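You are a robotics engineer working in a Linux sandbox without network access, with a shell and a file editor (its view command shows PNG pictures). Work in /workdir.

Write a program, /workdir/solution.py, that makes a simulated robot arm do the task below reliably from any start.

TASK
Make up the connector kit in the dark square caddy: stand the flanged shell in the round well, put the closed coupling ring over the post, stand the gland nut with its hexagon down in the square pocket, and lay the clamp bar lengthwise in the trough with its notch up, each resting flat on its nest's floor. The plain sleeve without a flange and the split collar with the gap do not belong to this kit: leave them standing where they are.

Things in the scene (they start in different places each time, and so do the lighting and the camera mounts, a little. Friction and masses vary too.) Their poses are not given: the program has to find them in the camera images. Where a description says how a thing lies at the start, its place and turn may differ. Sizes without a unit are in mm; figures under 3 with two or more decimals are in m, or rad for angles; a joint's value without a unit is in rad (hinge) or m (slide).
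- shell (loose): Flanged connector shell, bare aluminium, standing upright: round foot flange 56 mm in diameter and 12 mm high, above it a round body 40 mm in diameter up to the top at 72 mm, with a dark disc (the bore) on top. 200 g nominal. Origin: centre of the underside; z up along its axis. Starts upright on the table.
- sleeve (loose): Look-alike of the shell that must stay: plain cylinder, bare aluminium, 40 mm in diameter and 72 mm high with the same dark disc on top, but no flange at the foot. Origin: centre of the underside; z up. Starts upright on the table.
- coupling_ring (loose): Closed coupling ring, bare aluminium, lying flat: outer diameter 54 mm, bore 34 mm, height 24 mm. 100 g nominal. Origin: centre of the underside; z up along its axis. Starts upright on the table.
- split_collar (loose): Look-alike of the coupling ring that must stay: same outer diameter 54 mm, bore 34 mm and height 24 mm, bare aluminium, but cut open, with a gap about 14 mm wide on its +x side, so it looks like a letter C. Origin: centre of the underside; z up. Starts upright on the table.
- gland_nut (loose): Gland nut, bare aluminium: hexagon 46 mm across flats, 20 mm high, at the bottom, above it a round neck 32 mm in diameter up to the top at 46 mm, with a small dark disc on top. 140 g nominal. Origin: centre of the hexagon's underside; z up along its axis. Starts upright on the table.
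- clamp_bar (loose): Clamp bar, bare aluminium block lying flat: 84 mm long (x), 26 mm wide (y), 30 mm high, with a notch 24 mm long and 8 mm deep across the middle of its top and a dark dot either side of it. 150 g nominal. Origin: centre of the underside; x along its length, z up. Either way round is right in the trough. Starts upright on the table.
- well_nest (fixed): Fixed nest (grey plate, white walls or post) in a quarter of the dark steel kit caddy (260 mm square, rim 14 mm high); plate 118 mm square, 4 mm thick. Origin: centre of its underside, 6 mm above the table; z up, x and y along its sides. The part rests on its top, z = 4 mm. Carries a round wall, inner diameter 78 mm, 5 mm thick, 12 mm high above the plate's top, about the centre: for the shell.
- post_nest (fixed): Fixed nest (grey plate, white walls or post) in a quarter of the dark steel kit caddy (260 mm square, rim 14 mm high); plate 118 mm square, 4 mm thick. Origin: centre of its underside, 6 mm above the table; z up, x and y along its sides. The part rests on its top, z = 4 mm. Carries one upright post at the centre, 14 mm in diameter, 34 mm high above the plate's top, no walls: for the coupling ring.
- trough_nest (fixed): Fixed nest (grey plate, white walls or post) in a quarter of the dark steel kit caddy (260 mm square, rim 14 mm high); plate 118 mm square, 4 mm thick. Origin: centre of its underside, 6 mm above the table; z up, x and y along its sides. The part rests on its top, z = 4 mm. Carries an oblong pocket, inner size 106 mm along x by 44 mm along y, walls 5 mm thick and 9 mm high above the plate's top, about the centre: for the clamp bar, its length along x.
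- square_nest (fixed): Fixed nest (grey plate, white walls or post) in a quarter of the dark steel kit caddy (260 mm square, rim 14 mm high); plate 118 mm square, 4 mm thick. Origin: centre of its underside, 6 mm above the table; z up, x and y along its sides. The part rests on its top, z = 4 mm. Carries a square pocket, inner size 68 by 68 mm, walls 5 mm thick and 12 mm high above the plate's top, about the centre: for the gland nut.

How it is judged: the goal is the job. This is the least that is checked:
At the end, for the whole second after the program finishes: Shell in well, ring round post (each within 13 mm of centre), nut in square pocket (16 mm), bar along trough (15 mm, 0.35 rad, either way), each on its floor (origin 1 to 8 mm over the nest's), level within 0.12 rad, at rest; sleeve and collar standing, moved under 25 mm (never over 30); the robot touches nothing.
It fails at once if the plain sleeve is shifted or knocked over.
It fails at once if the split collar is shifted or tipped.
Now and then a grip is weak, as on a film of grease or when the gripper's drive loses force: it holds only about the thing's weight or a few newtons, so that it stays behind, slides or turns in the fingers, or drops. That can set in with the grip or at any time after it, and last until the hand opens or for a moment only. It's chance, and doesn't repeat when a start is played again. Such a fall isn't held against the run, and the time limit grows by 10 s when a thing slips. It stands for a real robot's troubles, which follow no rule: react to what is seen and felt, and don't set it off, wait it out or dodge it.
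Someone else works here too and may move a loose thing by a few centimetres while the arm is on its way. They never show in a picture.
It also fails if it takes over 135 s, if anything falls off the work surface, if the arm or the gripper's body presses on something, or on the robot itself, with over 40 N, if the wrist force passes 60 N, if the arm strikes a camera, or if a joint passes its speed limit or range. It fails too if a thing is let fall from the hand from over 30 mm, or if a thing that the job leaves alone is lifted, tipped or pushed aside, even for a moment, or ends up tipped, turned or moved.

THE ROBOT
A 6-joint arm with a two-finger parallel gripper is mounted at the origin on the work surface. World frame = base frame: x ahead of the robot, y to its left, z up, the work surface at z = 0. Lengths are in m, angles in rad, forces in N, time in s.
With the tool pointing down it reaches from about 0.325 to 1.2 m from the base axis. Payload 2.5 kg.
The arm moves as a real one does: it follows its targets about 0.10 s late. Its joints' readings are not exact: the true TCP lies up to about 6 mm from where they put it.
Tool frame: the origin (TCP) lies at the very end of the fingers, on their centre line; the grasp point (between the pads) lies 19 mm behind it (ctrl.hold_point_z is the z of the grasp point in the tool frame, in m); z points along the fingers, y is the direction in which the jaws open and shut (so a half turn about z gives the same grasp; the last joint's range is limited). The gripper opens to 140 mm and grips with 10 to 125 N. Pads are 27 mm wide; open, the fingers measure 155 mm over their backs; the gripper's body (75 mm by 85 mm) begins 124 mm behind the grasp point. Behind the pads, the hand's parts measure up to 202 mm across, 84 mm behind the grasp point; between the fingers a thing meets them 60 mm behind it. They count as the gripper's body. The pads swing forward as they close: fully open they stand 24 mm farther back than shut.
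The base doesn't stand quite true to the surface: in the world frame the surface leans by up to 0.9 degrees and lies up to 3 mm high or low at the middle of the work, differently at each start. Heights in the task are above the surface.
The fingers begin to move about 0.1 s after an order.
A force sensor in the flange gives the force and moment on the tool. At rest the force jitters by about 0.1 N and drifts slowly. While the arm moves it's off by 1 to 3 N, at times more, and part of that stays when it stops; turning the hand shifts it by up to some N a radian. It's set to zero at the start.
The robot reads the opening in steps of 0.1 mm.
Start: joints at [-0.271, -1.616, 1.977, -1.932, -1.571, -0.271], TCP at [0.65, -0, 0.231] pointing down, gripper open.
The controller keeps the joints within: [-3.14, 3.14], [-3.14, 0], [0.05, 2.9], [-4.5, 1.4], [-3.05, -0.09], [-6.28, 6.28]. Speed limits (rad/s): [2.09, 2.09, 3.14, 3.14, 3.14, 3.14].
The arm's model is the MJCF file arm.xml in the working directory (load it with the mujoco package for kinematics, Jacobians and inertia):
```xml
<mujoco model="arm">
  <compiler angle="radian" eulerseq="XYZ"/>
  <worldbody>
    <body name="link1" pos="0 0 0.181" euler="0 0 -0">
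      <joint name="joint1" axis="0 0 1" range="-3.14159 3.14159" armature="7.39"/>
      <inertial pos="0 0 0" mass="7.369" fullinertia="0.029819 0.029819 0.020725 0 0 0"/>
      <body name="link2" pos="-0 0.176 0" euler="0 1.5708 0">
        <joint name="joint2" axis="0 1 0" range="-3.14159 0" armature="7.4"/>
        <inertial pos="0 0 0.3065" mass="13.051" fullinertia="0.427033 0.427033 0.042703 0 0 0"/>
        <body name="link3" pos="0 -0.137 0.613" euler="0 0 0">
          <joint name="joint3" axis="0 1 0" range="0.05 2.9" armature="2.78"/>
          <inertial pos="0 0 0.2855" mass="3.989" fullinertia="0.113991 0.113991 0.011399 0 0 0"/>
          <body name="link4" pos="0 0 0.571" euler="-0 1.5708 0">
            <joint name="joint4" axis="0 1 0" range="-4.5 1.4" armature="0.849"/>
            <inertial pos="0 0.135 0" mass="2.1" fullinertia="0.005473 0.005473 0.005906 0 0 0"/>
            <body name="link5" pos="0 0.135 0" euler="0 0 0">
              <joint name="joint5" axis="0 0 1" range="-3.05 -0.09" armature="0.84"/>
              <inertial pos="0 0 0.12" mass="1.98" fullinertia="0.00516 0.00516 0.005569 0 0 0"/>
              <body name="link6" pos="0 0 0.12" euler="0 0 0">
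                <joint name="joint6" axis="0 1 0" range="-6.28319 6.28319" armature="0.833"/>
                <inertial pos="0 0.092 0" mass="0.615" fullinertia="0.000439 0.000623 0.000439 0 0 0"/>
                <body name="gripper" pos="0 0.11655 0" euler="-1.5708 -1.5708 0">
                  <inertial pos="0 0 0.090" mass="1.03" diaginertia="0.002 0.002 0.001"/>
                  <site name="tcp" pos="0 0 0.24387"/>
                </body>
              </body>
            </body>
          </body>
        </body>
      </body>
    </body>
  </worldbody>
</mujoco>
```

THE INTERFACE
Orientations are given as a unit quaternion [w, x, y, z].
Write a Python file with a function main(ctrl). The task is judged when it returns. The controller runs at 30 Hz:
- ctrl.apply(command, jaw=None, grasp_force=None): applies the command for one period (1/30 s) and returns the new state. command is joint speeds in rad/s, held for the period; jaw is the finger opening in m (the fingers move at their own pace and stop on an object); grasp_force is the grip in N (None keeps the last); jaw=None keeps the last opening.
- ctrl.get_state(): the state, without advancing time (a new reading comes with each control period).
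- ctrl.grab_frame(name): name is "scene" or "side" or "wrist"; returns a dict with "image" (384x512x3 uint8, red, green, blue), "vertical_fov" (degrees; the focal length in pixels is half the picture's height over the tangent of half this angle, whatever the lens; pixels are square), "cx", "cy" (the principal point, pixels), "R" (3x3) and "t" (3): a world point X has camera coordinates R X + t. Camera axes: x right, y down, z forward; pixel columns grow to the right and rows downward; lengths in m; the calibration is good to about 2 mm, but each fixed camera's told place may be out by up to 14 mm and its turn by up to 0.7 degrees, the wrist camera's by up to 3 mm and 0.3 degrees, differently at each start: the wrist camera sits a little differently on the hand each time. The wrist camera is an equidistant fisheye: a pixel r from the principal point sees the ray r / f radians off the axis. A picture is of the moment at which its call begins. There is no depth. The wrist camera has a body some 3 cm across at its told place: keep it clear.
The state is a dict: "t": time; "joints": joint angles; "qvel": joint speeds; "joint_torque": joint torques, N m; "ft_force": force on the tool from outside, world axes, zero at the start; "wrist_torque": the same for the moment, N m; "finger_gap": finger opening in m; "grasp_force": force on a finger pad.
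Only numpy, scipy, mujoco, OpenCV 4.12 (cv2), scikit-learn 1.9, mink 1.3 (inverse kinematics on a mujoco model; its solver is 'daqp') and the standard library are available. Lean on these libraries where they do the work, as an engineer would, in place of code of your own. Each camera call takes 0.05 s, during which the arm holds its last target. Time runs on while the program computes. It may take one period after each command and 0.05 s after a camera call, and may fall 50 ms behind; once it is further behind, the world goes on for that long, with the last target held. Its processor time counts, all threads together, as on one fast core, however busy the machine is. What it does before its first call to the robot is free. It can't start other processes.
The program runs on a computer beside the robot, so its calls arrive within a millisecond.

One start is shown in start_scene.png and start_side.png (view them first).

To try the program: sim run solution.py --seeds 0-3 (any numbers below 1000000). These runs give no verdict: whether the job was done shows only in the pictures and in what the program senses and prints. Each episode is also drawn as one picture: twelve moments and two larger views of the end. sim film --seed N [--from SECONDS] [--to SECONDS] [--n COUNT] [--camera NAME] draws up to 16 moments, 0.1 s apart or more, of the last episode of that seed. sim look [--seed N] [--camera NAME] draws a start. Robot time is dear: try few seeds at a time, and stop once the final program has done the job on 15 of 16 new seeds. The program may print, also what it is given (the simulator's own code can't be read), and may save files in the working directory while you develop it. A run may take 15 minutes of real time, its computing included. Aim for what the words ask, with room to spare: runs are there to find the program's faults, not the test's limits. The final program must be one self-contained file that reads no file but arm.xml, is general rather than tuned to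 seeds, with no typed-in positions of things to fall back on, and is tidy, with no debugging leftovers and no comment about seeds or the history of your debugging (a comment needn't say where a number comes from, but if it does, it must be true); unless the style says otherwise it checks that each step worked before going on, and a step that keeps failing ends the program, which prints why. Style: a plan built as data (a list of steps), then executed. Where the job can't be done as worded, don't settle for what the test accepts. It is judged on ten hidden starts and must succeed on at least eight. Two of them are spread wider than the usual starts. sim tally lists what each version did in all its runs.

```bash
cd /workdir; ls -la; cat arm.xml | head -5; sim --help; nproc; python -V
```

View /workdir/start_scene.png

View /workdir/start_side.png

```text
total 532
drwxr-xr-x  3 agent agent   4096 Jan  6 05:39 .
drwxr-xr-x 23 root  root    4096 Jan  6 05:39 ..
-rw-r--r--  1 agent agent   1916 Jan  1  1970 arm.xml
drwxr-xr-x  2 agent agent   4096 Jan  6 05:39 pics
-rw-r--r--  1 agent agent 275598 Jan  1  1970 start_scene.png
-rw-r--r--  1 agent agent 247269 Jan  1  1970 start_side.png
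<mujoco model="arm">
  <compiler angle="radian" eulerseq="XYZ"/>
  <worldbody>
    <body name="link1" pos="0 0 0.181" euler="0 0 -0">
      <joint name="joint1" axis="0 0 1" range="-3.14159 3.14159" armature="7.39"/>
usage: sim [-h] {run,look,film,tally} ...

positional arguments:
  {run,look,film,tally}

options:
  -h, --help            show this help message and exit
4
Python 3.13.15
```

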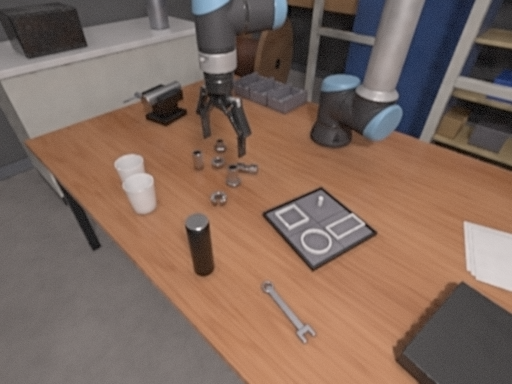

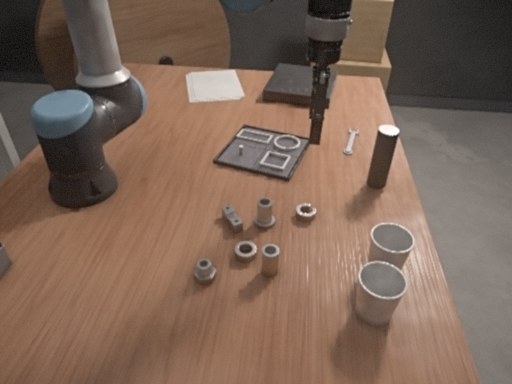

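```bash
cd /workdir; sim run --help; sim look --help; sim film --help; sim tally; ls pics; for s in 1 2 3; do sim look --seed $s; done; sim look --seed 1 --camera wrist; ls pics
```

```text
usage: sim run [-h] [--seeds SEEDS] [--film] program

positional arguments:
  program

options:
  -h, --help     show this help message and exit
  --seeds SEEDS
  --film
usage: sim look [-h] [--seed SEED] [--camera CAMERA]

options:
  -h, --help       show this help message and exit
  --seed SEED
  --camera CAMERA
usage: sim film [-h] [--seed SEED] [--from START] [--to STOP] [--n N]
                [--camera CAMERA]

options:
  -h, --help       show this help message and exit
  --seed SEED
  --from START
  --to STOP
  --n N
  --camera CAMERA
no runs yet
picture: /workdir/pics/look_1.png
picture: /workdir/pics/look_2.png
picture: /workdir/pics/look_3.png
picture: /workdir/pics/look_4.png
look_1.png
look_2.png
look_3.png
look_4.png
```

View /workdir/pics/look_1.png

View /workdir/pics/look_2.png

View /workdir/pics/look_3.png

View /workdir/pics/look_4.png

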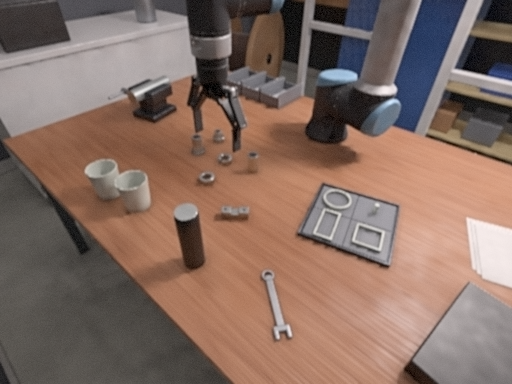

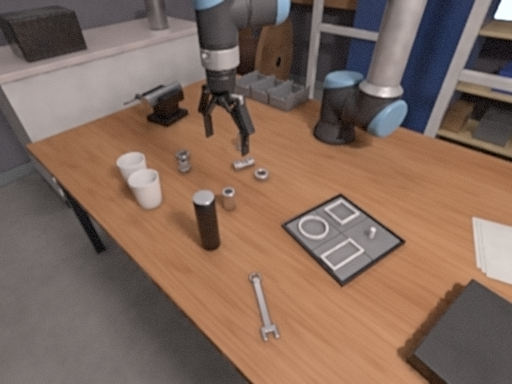

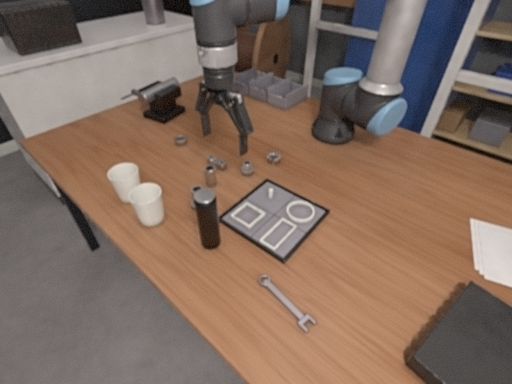

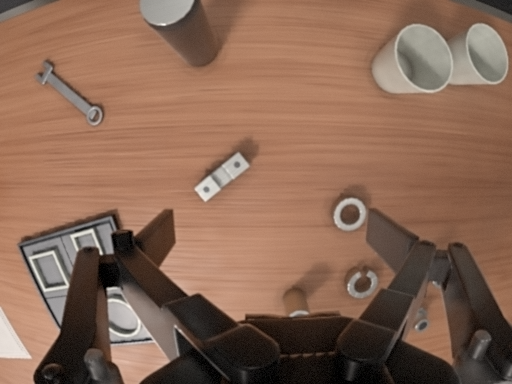

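```bash
mkdir -p /workdir/dev/data; cd /workdir; cat > dev/collect.py <<'EOF'
import numpy as np, mujoco, pickle, time, os
from scipy.spatial.transform import Rotation as Rot
m=mujoco.MjModel.from_xml_path('arm.xml'); d=mujoco.MjData(m)
def fk(q):
    d.qpos[:]=q; mujoco.mj_kinematics(m,d); mujoco.mj_comPos(m,d)
    return d.site_xpos[0].copy(), d.site_xmat[0].reshape(3,3).copy()
def ik(p,R,q):
    q=q.copy(); J=np.zeros((6,6))
    for _ in range(50):
        p0,R0=fk(q); e=np.r_[p-p0,Rot.from_matrix(R@R0.T).as_rotvec()]
        if abs(e).max()<1e-6: break
        mujoco.mj_jacSite(m,d,J[:3],J[3:],0); dq=np.linalg.solve(J,e); q+=dq*min(1,.3/abs(dq).max())
    return q
def main(ctrl):
    s=ctrl.get_state(); q=np.array(s['joints']); p0,R0=fk(q); print(s,p0,R0,ctrl.hold_point_z)
    fr=[];log=[]
    def snap(n):
        f=ctrl.grab_frame(n); f['name']=n; f['s']=ctrl.get_state(); f['tcp']=fk(f['s']['joints']); fr.append(f)
    for n in('scene','side','wrist'): snap(n)
    print({k:v for k,v in fr[-1].items() if k!='image'})
    def go(p,yaw,jaw=None,T=1.3):
        nonlocal q
        q1=ik(np.array(p),Rot.from_euler('z',yaw).as_matrix()@R0,q); n=int(T*30); qa=q.copy()
        for i in range(n+9):
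            u=min(1,(i+1)/n); qn=qa+(q1-qa)*(10*u**3-15*u**4+6*u**5)
            s=ctrl.apply((qn-q)*30,jaw=jaw); q=qn; log.append((q.copy(),s))
        snap('wrist')
    go([.55,.25,.25],0); go([.40,.2,.25],0); go([.40,0,.25],0); go([.40,-.25,.25],0,jaw=0.09); go([.58,-.25,.25],0,jaw=0.06); go([.55,-.1,.25],0,jaw=0.03); go([.52,.1,.25],0,jaw=0.0)
    i=0
    while os.path.exists(f'dev/data/c{i}.pkl'): i+=1
    pickle.dump((fr,log),open(f'dev/data/c{i}.pkl','wb')); print('saved',i)
EOF
time sim run dev/collect.py --seeds 0-2; ls dev/data
```

```text
seed 0: ran (13.0 s)
  peaks (forces smoothed over 0.04 s; joint_speed as a share of its limit): {'wrist_N': 1.5, 'joint_speed': 0.35}
  printed:
    {'t': 0.0, 'joints': array([-0.27100551, -1.61630265,  1.97740996, -1.93189805, -1.57080091,
           -0.27101386]), 'qvel': array([ 0.00192354, -0.0008297 , -0.00326709, -0.00139137, -0.00264994,
           -0.00028296]), 'joint_torque': array([-3.94775911e-01, -4.00687703e+01, -4.46116571e+01, -4.27111428e+00,
           -3.23204171e-02,  7.35907709e-03]), 'ft_force': array([0., 0., 0.]), 'wrist_torque': array([-4.87306251e-05, -6.85655464e-04,  4.14760121e-04]), 'grasp_force': 0.0, 'finger_gap': 0.14003900000000002} [ 6.50006524e-01 -9.86904890e-06  2.31201785e-01] [[ 1.00000000e+00  1.20294682e-05 -1.36840675e-05]
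     [ 1.20294049e-05 -1.00000000e+00 -4.62550903e-06]
     [-1.36841231e-05  4.62534441e-06 -1.00000000e+00]] -0.0188
    {'vertical_fov': 65.70646984690485, 'cx': 254.71328018036382, 'cy': 189.59904189656058, 'R': array([[ 5.78727228e-04, -9.99999761e-01,  3.77266567e-04],
           [-9.80246590e-01, -4.92680250e-04,  1.97778615e-01],
           [-1.97778382e-01, -4.84274135e-04, -9.80246641e-01]]), 't': array([0.01327193, 0.61002706, 0.58844867]), 'name': 'wrist', 's': {'t': 0.15, 'joints': array([-0.27101055, -1.61629907,  1.97739544, -1.93189685, -1.57081253,
           -0.2709988 ]), 'qvel': array([-0.00340444, -0.00177623, -0.00110984, -0.00011325, -0.00117039,
           -0.00156056]), 'joint_torque': array([-4.02282679e-01, -4.01139363e+01, -4.46444254e+01, -4.23357857e+00,
           -3.74254791e-02,  2.28741324e-03]), 'ft_force': array([-0.00898502,  0.07225791, -0.07211234]), 'wrist_torque': array([ 0.00579036,  0.00236898, -0.00032058]), 'grasp_force': 0.0, 'finger_gap': 0.14003900000000002}, 'tcp': (array([ 6.50013026e-01, -1.93032866e-05,  2.31208898e-01]), array([[ 1.00000000e+00, -8.08229896e-06, -7.40783241e-06],
           [-8.08243551e-06, -1.00000000e+00, -1.84337311e-05],
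           [-7.40768342e-06,  1.84337910e-05, -1.00000000e+00]]))}
    saved 2
seed 1: ran (13.0 s)
  peaks (forces smoothed over 0.04 s; joint_speed as a share of its limit): {'wrist_N': 1.49, 'joint_speed': 0.35}
  printed:
    {'t': 0.0, 'joints': array([-0.2709989 , -1.61629685,  1.97740114, -1.93190445, -1.57079885,
           -0.27099679]), 'qvel': array([-0.00043559,  0.00075168, -0.00304621, -0.00019124,  0.00364855,
            0.00270446]), 'joint_torque': array([-2.15866098e-01, -3.93525142e+01, -4.47667573e+01, -4.29015638e+00,
            1.64124477e-02,  1.71358296e-02]), 'ft_force': array([0., 0., 0.]), 'wrist_torque': array([0.00794714, 0.00529779, 0.00299457]), 'grasp_force': 0.0, 'finger_gap': 0.14003900000000002} [ 6.50014005e-01 -6.88206937e-06  2.31204688e-01] [[ 1.00000000e+00  1.56463161e-06 -4.05931665e-06]
     [ 1.56461065e-06 -1.00000000e+00 -5.16326173e-06]
     [-4.05932473e-06  5.16325538e-06 -1.00000000e+00]] -0.0188
    {'vertical_fov': 65.70646984690485, 'cx': 254.71328018036382, 'cy': 189.59904189656058, 'R': array([[ 5.78544279e-04, -9.99999761e-01,  3.77349956e-04],
           [-9.80246590e-01, -4.92484423e-04,  1.97778614e-01],
           [-1.97778381e-01, -4.84319694e-04, -9.80246641e-01]]), 't': array([0.01326851, 0.61002683, 0.58844772]), 'name': 'wrist', 's': {'t': 0.15, 'joints': array([-0.27099378, -1.61630303,  1.97739287, -1.93189879, -1.57080051,
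           -0.27100327]), 'qvel': array([-2.63633291e-04, -1.09086918e-04, -9.86790005e-05, -5.68828587e-05,
           -7.10612648e-04, -6.75566408e-04]), 'joint_torque': array([-2.27149932e-01, -3.93747629e+01, -4.47831104e+01, -4.26150048e+00,
            7.82443984e-03, -1.34589709e-02]), 'ft_force': array([ 0.08953866, -0.00155182,  0.00431478]), 'wrist_torque': array([-0.0034205 , -0.0001944 ,  0.00191782]), 'grasp_force': 0.0, 'finger_gap': 0.14003900000000002}, 'tcp': (array([ 6.50016058e-01, -4.74781666e-06,  2.31213292e-01]), array([[ 1.00000000e+00,  1.31593761e-05,  3.96629143e-06],
           [ 1.31594123e-05, -1.00000000e+00, -9.11586213e-06],
           [ 3.96617147e-06,  9.11591432e-06, -1.00000000e+00]]))}
    saved 1
seed 2: ran (13.0 s)
  peaks (forces smoothed over 0.04 s; joint_speed as a share of its limit): {'wrist_N': 1.49, 'joint_speed': 0.35}
  printed:
    {'t': 0.0, 'joints': array([-0.27099019, -1.61629658,  1.97740516, -1.93189859, -1.57080606,
           -0.2709916 ]), 'qvel': array([-0.00103513, -0.00140575,  0.00211816,  0.00104692,  0.00216932,
           -0.00253807]), 'joint_torque': array([-4.33111146e-01, -4.02880964e+01, -4.45706153e+01, -4.26580480e+00,
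           -3.73201077e-02, -1.33466410e-02]), 'ft_force': array([0., 0., 0.]), 'wrist_torque': array([-0.000122  ,  0.00115455,  0.00087064]), 'grasp_force': 0.0, 'finger_gap': 0.14003900000000002} [ 6.50009108e-01 -2.55956010e-06  2.31201190e-01] [[ 1.00000000e+00  5.08319849e-06 -1.57613886e-05]
     [ 5.08305039e-06 -1.00000000e+00 -9.39657246e-06]
     [-1.57614363e-05  9.39649235e-06 -1.00000000e+00]] -0.0188
    {'vertical_fov': 65.70646984690485, 'cx': 254.71328018036382, 'cy': 189.59904189656058, 'R': array([[ 5.78489001e-04, -9.99999762e-01,  3.77225665e-04],
           [-9.80246577e-01, -4.92454786e-04,  1.97778680e-01],
           [-1.97778447e-01, -4.84186958e-04, -9.80246628e-01]]), 't': array([0.01326067, 0.61002879, 0.58844923]), 'name': 'wrist', 's': {'t': 0.15, 'joints': array([-0.27099544, -1.61629878,  1.97740513, -1.93189434, -1.57081171,
           -0.27099646]), 'qvel': array([ 0.00161559, -0.00124338,  0.0009299 ,  0.0003589 ,  0.00155042,
            0.00225482]), 'joint_torque': array([-4.55388155e-01, -4.02897741e+01, -4.45899668e+01, -4.25871240e+00,
           -4.92421931e-02,  2.18351201e-03]), 'ft_force': array([-0.07639308,  0.01107345,  0.05812422]), 'wrist_torque': array([ 0.00193029,  0.0097859 , -0.01093431]), 'grasp_force': 0.0, 'finger_gap': 0.14003900000000002}, 'tcp': (array([ 6.50006996e-01, -7.49463931e-06,  2.31202075e-01]), array([[ 1.00000000e+00,  4.69501400e-06, -1.92251326e-05],
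           [ 4.69473921e-06, -1.00000000e+00, -1.42932317e-05],
           [-1.92251997e-05,  1.42931414e-05, -1.00000000e+00]]))}
    saved 0
seed 0 drawn, picture: /workdir/pics/film_3_0.png
seed 1 drawn, picture: /workdir/pics/film_3_1.png
seed 2 drawn, picture: /workdir/pics/film_3_2.png
3 run
c0.pkl
c1.pkl
c2.pkl

real	0m22.506s
user	0m0.036s
sys	0m0.011s
```

```bash
cd /workdir; cat > dev/show.py <<'EOF'
import pickle,sys,cv2,numpy as np
np.set_printoptions(precision=4,suppress=True)
for i in range(3):
    fr,log=pickle.load(open(f'dev/data/c{i}.pkl','rb'))
    ims=[f['image'][...,::-1] for f in fr if f['name']=='wrist']+[fr[1]['image'][...,::-1]]
    cv2.imwrite(f'dev/m{i}.png',np.vstack([np.hstack(ims[k:k+3]) for k in (0,3,6)]))
    for f in fr:
        c=-f['R'].T@f['t']; p,R=f['tcp']
        print(f['name'],f['vertical_fov'],f['cx'],f['cy'],c,R.T@(c-p),f['s']['finger_gap'])
q=np.array([l[0] for l in log]); j=np.array([l[1]['joints'] for l in log])
for k in range(6): print(k,abs(q[:len(q)-k]-j[k:]).max())
print((q-j)[38:50]); print([round(l[1]['finger_gap'],4) for l in log[144:170]])
EOF
python dev/show.py
```

View /workdir/dev/m0.png

View /workdir/dev/m2.png

```text
scene 64.48503876718661 250.52309456074084 187.10743677523445 [1.1334 0.5636 0.715 ] [ 0.4834 -0.5636 -0.4838] 0.14003900000000002
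side 50.79571007330707 264.5301747288289 190.66234732632427 [ 0.596  -0.9001  0.7349] [-0.054   0.9001 -0.5037] 0.14003900000000002
wrist 65.70646984690485 254.71328018036382 189.59904189656058 [0.7144 0.0138 0.4562] [ 0.0643 -0.0138 -0.225 ] 0.14003900000000002
wrist 65.70646984690485 254.71328018036382 189.59904189656058 [0.6143 0.2639 0.475 ] [ 0.0643 -0.0139 -0.225 ] 0.14003900000000002
wrist 65.70646984690485 254.71328018036382 189.59904189656058 [0.4643 0.2139 0.475 ] [ 0.0643 -0.0139 -0.225 ] 0.14003900000000002
wrist 65.70646984690485 254.71328018036382 189.59904189656058 [0.4643 0.0138 0.475 ] [ 0.0643 -0.0138 -0.225 ] 0.14003900000000002
wrist 65.70646984690485 254.71328018036382 189.59904189656058 [ 0.4643 -0.2362  0.475 ] [ 0.0643 -0.0138 -0.225 ] 0.08999700000000001
wrist 65.70646984690485 254.71328018036382 189.59904189656058 [ 0.6443 -0.2361  0.475 ] [ 0.0643 -0.0139 -0.225 ] 0.059998
wrist 65.70646984690485 254.71328018036382 189.59904189656058 [ 0.6143 -0.0861  0.475 ] [ 0.0643 -0.0138 -0.225 ] 0.029999
wrist 65.70646984690485 254.71328018036382 189.59904189656058 [0.5843 0.1139 0.475 ] [ 0.0643 -0.0139 -0.225 ] 0.0
scene 64.48503876718661 250.52309456074084 187.10743677523445 [1.1332 0.5399 0.6765] [ 0.4832 -0.5399 -0.4453] 0.14003900000000002
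side 50.79571007330707 264.5301747288289 190.66234732632427 [ 0.6084 -0.9006  0.7215] [-0.0416  0.9006 -0.4903] 0.14003900000000002
wrist 65.70646984690485 254.71328018036382 189.59904189656058 [0.7144 0.0139 0.4562] [ 0.0643 -0.0139 -0.225 ] 0.14003900000000002
wrist 65.70646984690485 254.71328018036382 189.59904189656058 [0.6143 0.2639 0.475 ] [ 0.0643 -0.0139 -0.225 ] 0.14003900000000002
wrist 65.70646984690485 254.71328018036382 189.59904189656058 [0.4643 0.2139 0.475 ] [ 0.0643 -0.0139 -0.225 ] 0.14003900000000002
wrist 65.70646984690485 254.71328018036382 189.59904189656058 [0.4643 0.0139 0.475 ] [ 0.0643 -0.0139 -0.225 ] 0.14003900000000002
wrist 65.70646984690485 254.71328018036382 189.59904189656058 [ 0.4643 -0.2362  0.475 ] [ 0.0643 -0.0139 -0.225 ] 0.08999700000000001
wrist 65.70646984690485 254.71328018036382 189.59904189656058 [ 0.6443 -0.2361  0.475 ] [ 0.0643 -0.0139 -0.225 ] 0.059998
wrist 65.70646984690485 254.71328018036382 189.59904189656058 [ 0.6143 -0.0861  0.475 ] [ 0.0643 -0.0139 -0.225 ] 0.029999
wrist 65.70646984690485 254.71328018036382 189.59904189656058 [0.5843 0.1139 0.475 ] [ 0.0643 -0.0139 -0.225 ] 0.0
scene 64.48503876718661 250.52309456074084 187.10743677523445 [1.1187 0.5523 0.7375] [ 0.4687 -0.5523 -0.5063] 0.14003900000000002
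side 50.79571007330707 264.5301747288289 190.66234732632427 [ 0.5999 -0.9206  0.7012] [-0.0502  0.9206 -0.47  ] 0.14003900000000002
wrist 65.70646984690485 254.71328018036382 189.59904189656058 [0.7144 0.0139 0.4562] [ 0.0643 -0.0139 -0.225 ] 0.14003900000000002
wrist 65.70646984690485 254.71328018036382 189.59904189656058 [0.6143 0.2639 0.475 ] [ 0.0643 -0.0139 -0.225 ] 0.14003900000000002
wrist 65.70646984690485 254.71328018036382 189.59904189656058 [0.4643 0.2139 0.475 ] [ 0.0643 -0.0139 -0.225 ] 0.14003900000000002
wrist 65.70646984690485 254.71328018036382 189.59904189656058 [0.4643 0.0139 0.475 ] [ 0.0643 -0.0139 -0.225 ] 0.14003900000000002
wrist 65.70646984690485 254.71328018036382 189.59904189656058 [ 0.4643 -0.2362  0.475 ] [ 0.0643 -0.0139 -0.225 ] 0.08999700000000001
wrist 65.70646984690485 254.71328018036382 189.59904189656058 [ 0.6444 -0.2361  0.475 ] [ 0.0643 -0.0139 -0.225 ] 0.059998
wrist 65.70646984690485 254.71328018036382 189.59904189656058 [ 0.6143 -0.0861  0.475 ] [ 0.0643 -0.0139 -0.225 ] 0.029999
wrist 65.70646984690485 254.71328018036382 189.59904189656058 [0.5843 0.1139 0.475 ] [ 0.0643 -0.0139 -0.225 ] 0.0
0 0.06554531898562921
1 0.041160520454984584
2 0.016725919831293207
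3 0.008777635698776695
4 0.03291237296022825
5 0.05727155150168828
[[ 0.002  -0.0003  0.0002  0.0003 -0.      0.0024]
 [ 0.0009 -0.0001  0.0001  0.0001 -0.      0.0013]
 [ 0.0003  0.      0.      0.0001 -0.      0.0006]
 [ 0.0001  0.      0.      0.     -0.      0.0003]
 [-0.      0.      0.      0.     -0.      0.0002]
 [-0.0001  0.      0.      0.     -0.      0.0001]
 [-0.0001  0.      0.      0.     -0.      0.    ]
 [-0.      0.      0.      0.      0.      0.    ]
 [-0.      0.      0.      0.     -0.     -0.    ]
 [-0.      0.      0.      0.     -0.     -0.    ]
 [-0.     -0.      0.      0.     -0.     -0.    ]
 [-0.0001 -0.0004  0.0003  0.0001 -0.     -0.0001]]
[0.14, 0.14, 0.14, 0.1341, 0.126, 0.1176, 0.1094, 0.101, 0.0926, 0.0903, 0.09, 0.09, 0.09, 0.09, 0.09, 0.09, 0.09, 0.09, 0.09, 0.09, 0.09, 0.09, 0.09, 0.09, 0.09, 0.09]
```

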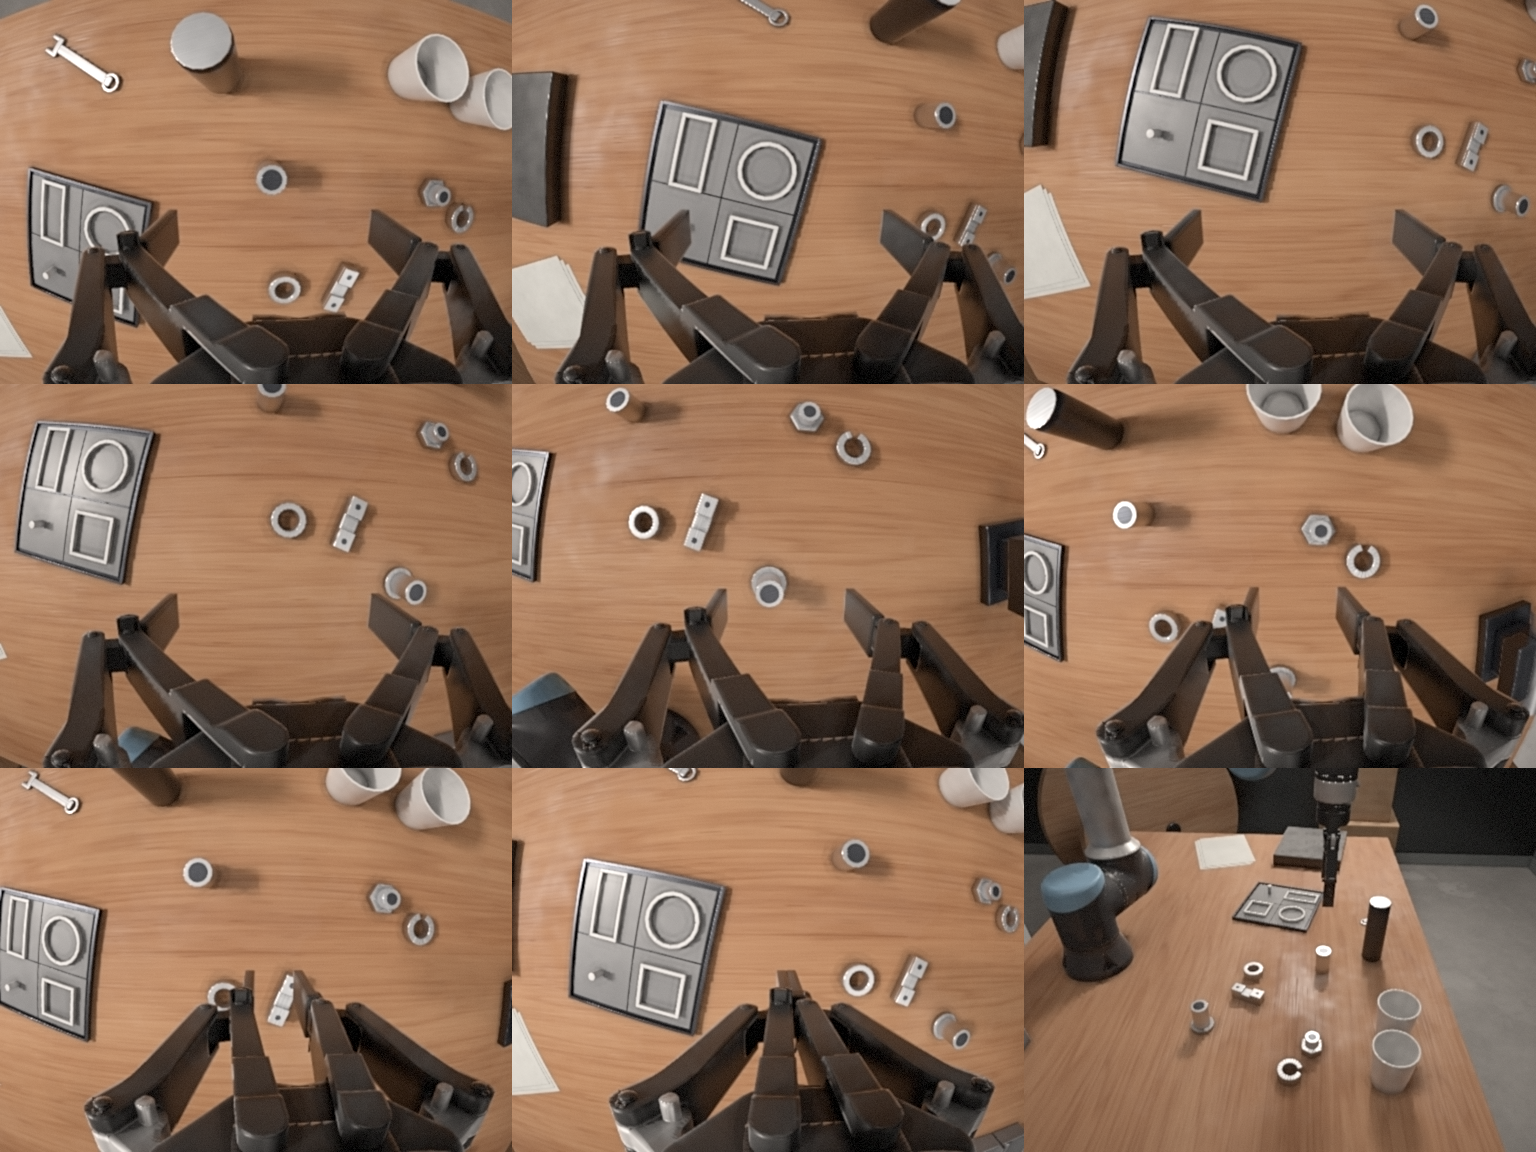

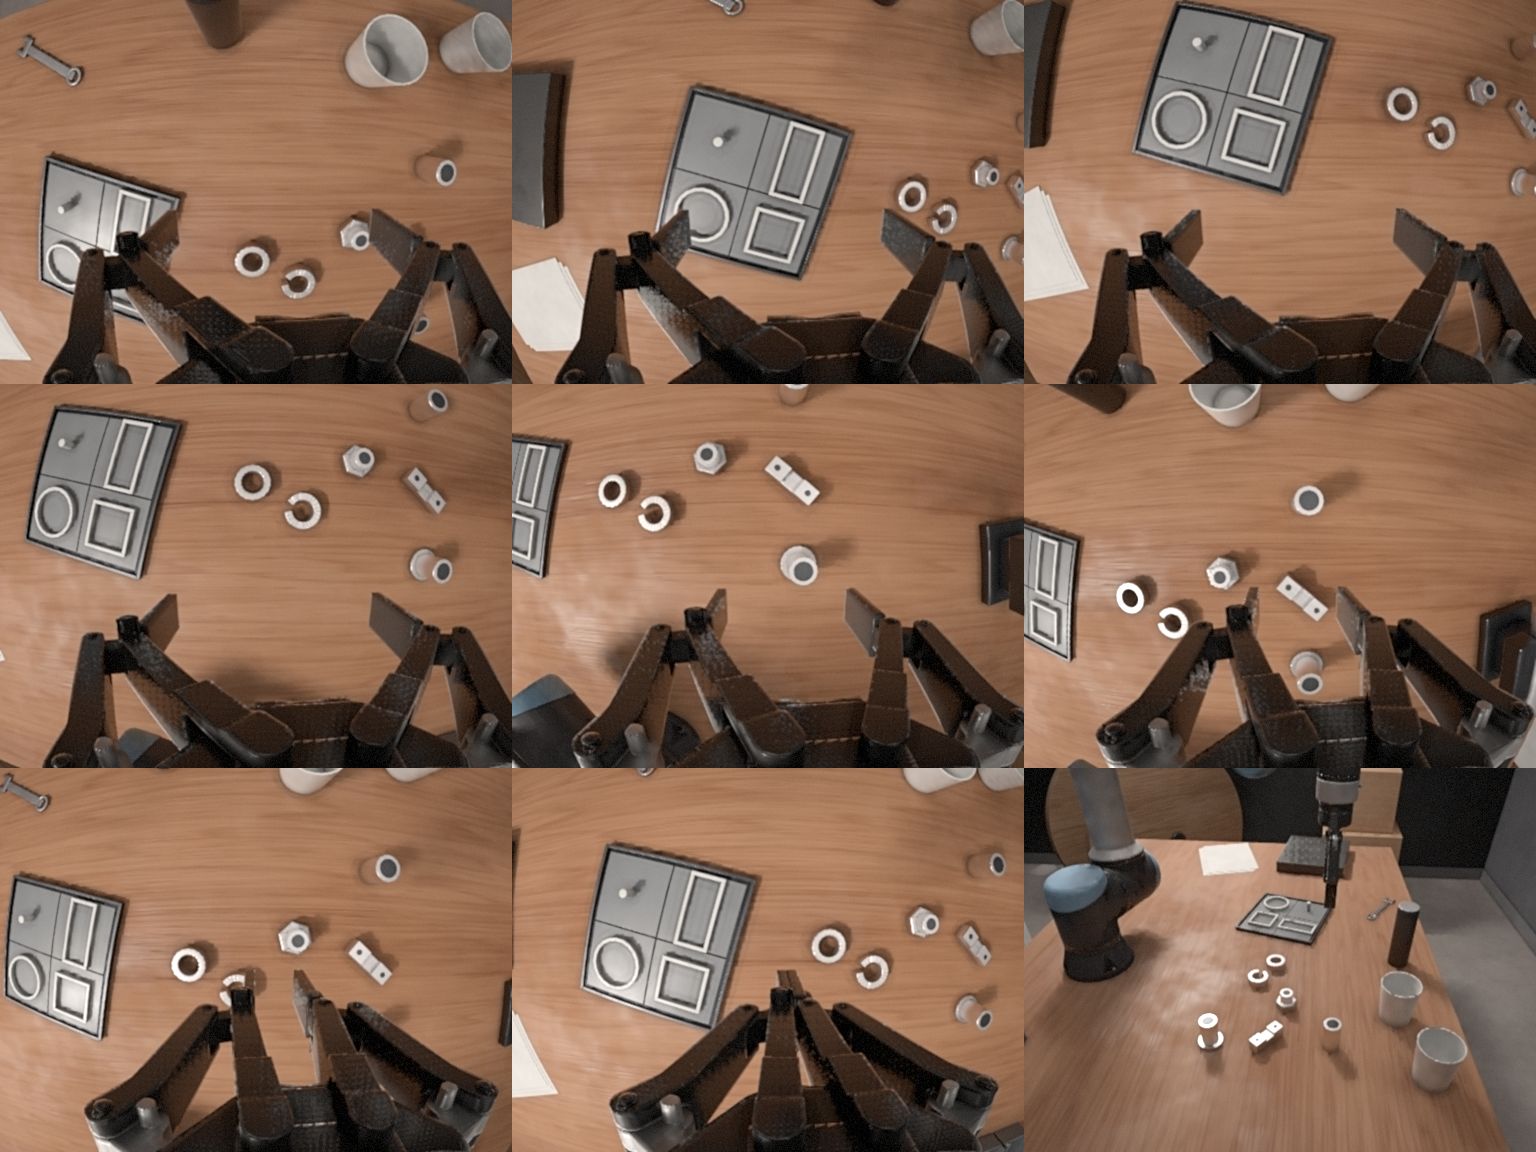

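```bash
cd /workdir; cat > dev/ortho.py <<'EOF'
import pickle,sys,cv2,numpy as np
def proj(f,X):
    c=X@f['R'].T+f['t']; F=192/np.tan(np.radians(f['vertical_fov']/2)); r=np.hypot(c[...,0],c[...,1])
    k=F*np.arctan2(r,c[...,2])/np.maximum(r,1e-9); return np.stack([f['cx']+k*c[...,0],f['cy']+k*c[...,1]],-1).astype('f')
def back(f,u,v,z):
    F=192/np.tan(np.radians(f['vertical_fov']/2)); d=np.array([u-f['cx'],v-f['cy']])/F; a=np.hypot(*d)
    r=f['R'].T@np.r_[d/a*np.sin(a),np.cos(a)]; c=-f['R'].T@f['t']; return c+r*(z-c[2])/r[2]
def o(f,u,v,z,half,n):
    p=back(f,u,v,z); print(p); g=np.linspace(half,-half,n); X=np.stack(np.broadcast_arrays(p[0]+g[:,None],p[1]+g[None],z),-1)
    return cv2.remap(f['image'][...,::-1],proj(f,X),None,cv2.INTER_CUBIC)
fr,_=pickle.load(open('dev/data/c0.pkl','rb')); w=fr[2:]
a=np.hstack([o(w[0],271,180,.072,.05,400),o(w[4],257,210,.072,.05,400),o(w[5],297,146,.046,.05,400)])
b=np.vstack([o(w[3],351,140,.03,.05,400),o(w[5],339,177,.024,.05,400)])
cv2.imwrite('dev/o.png',np.vstack([a,np.hstack([b,o(w[2],187,100,.022,.2,800)])]))
EOF
python dev/ortho.py
```

View /workdir/dev/o.png

```text
[ 0.64969457 -0.00769482  0.072     ]
[ 0.35380544 -0.23958819  0.072     ]
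[ 0.62228598 -0.29760472  0.046     ]
[ 0.45275523 -0.13499229  0.03      ]
[ 0.57369953 -0.3693155   0.024     ]
[0.51315988 0.3176158  0.022     ]
```

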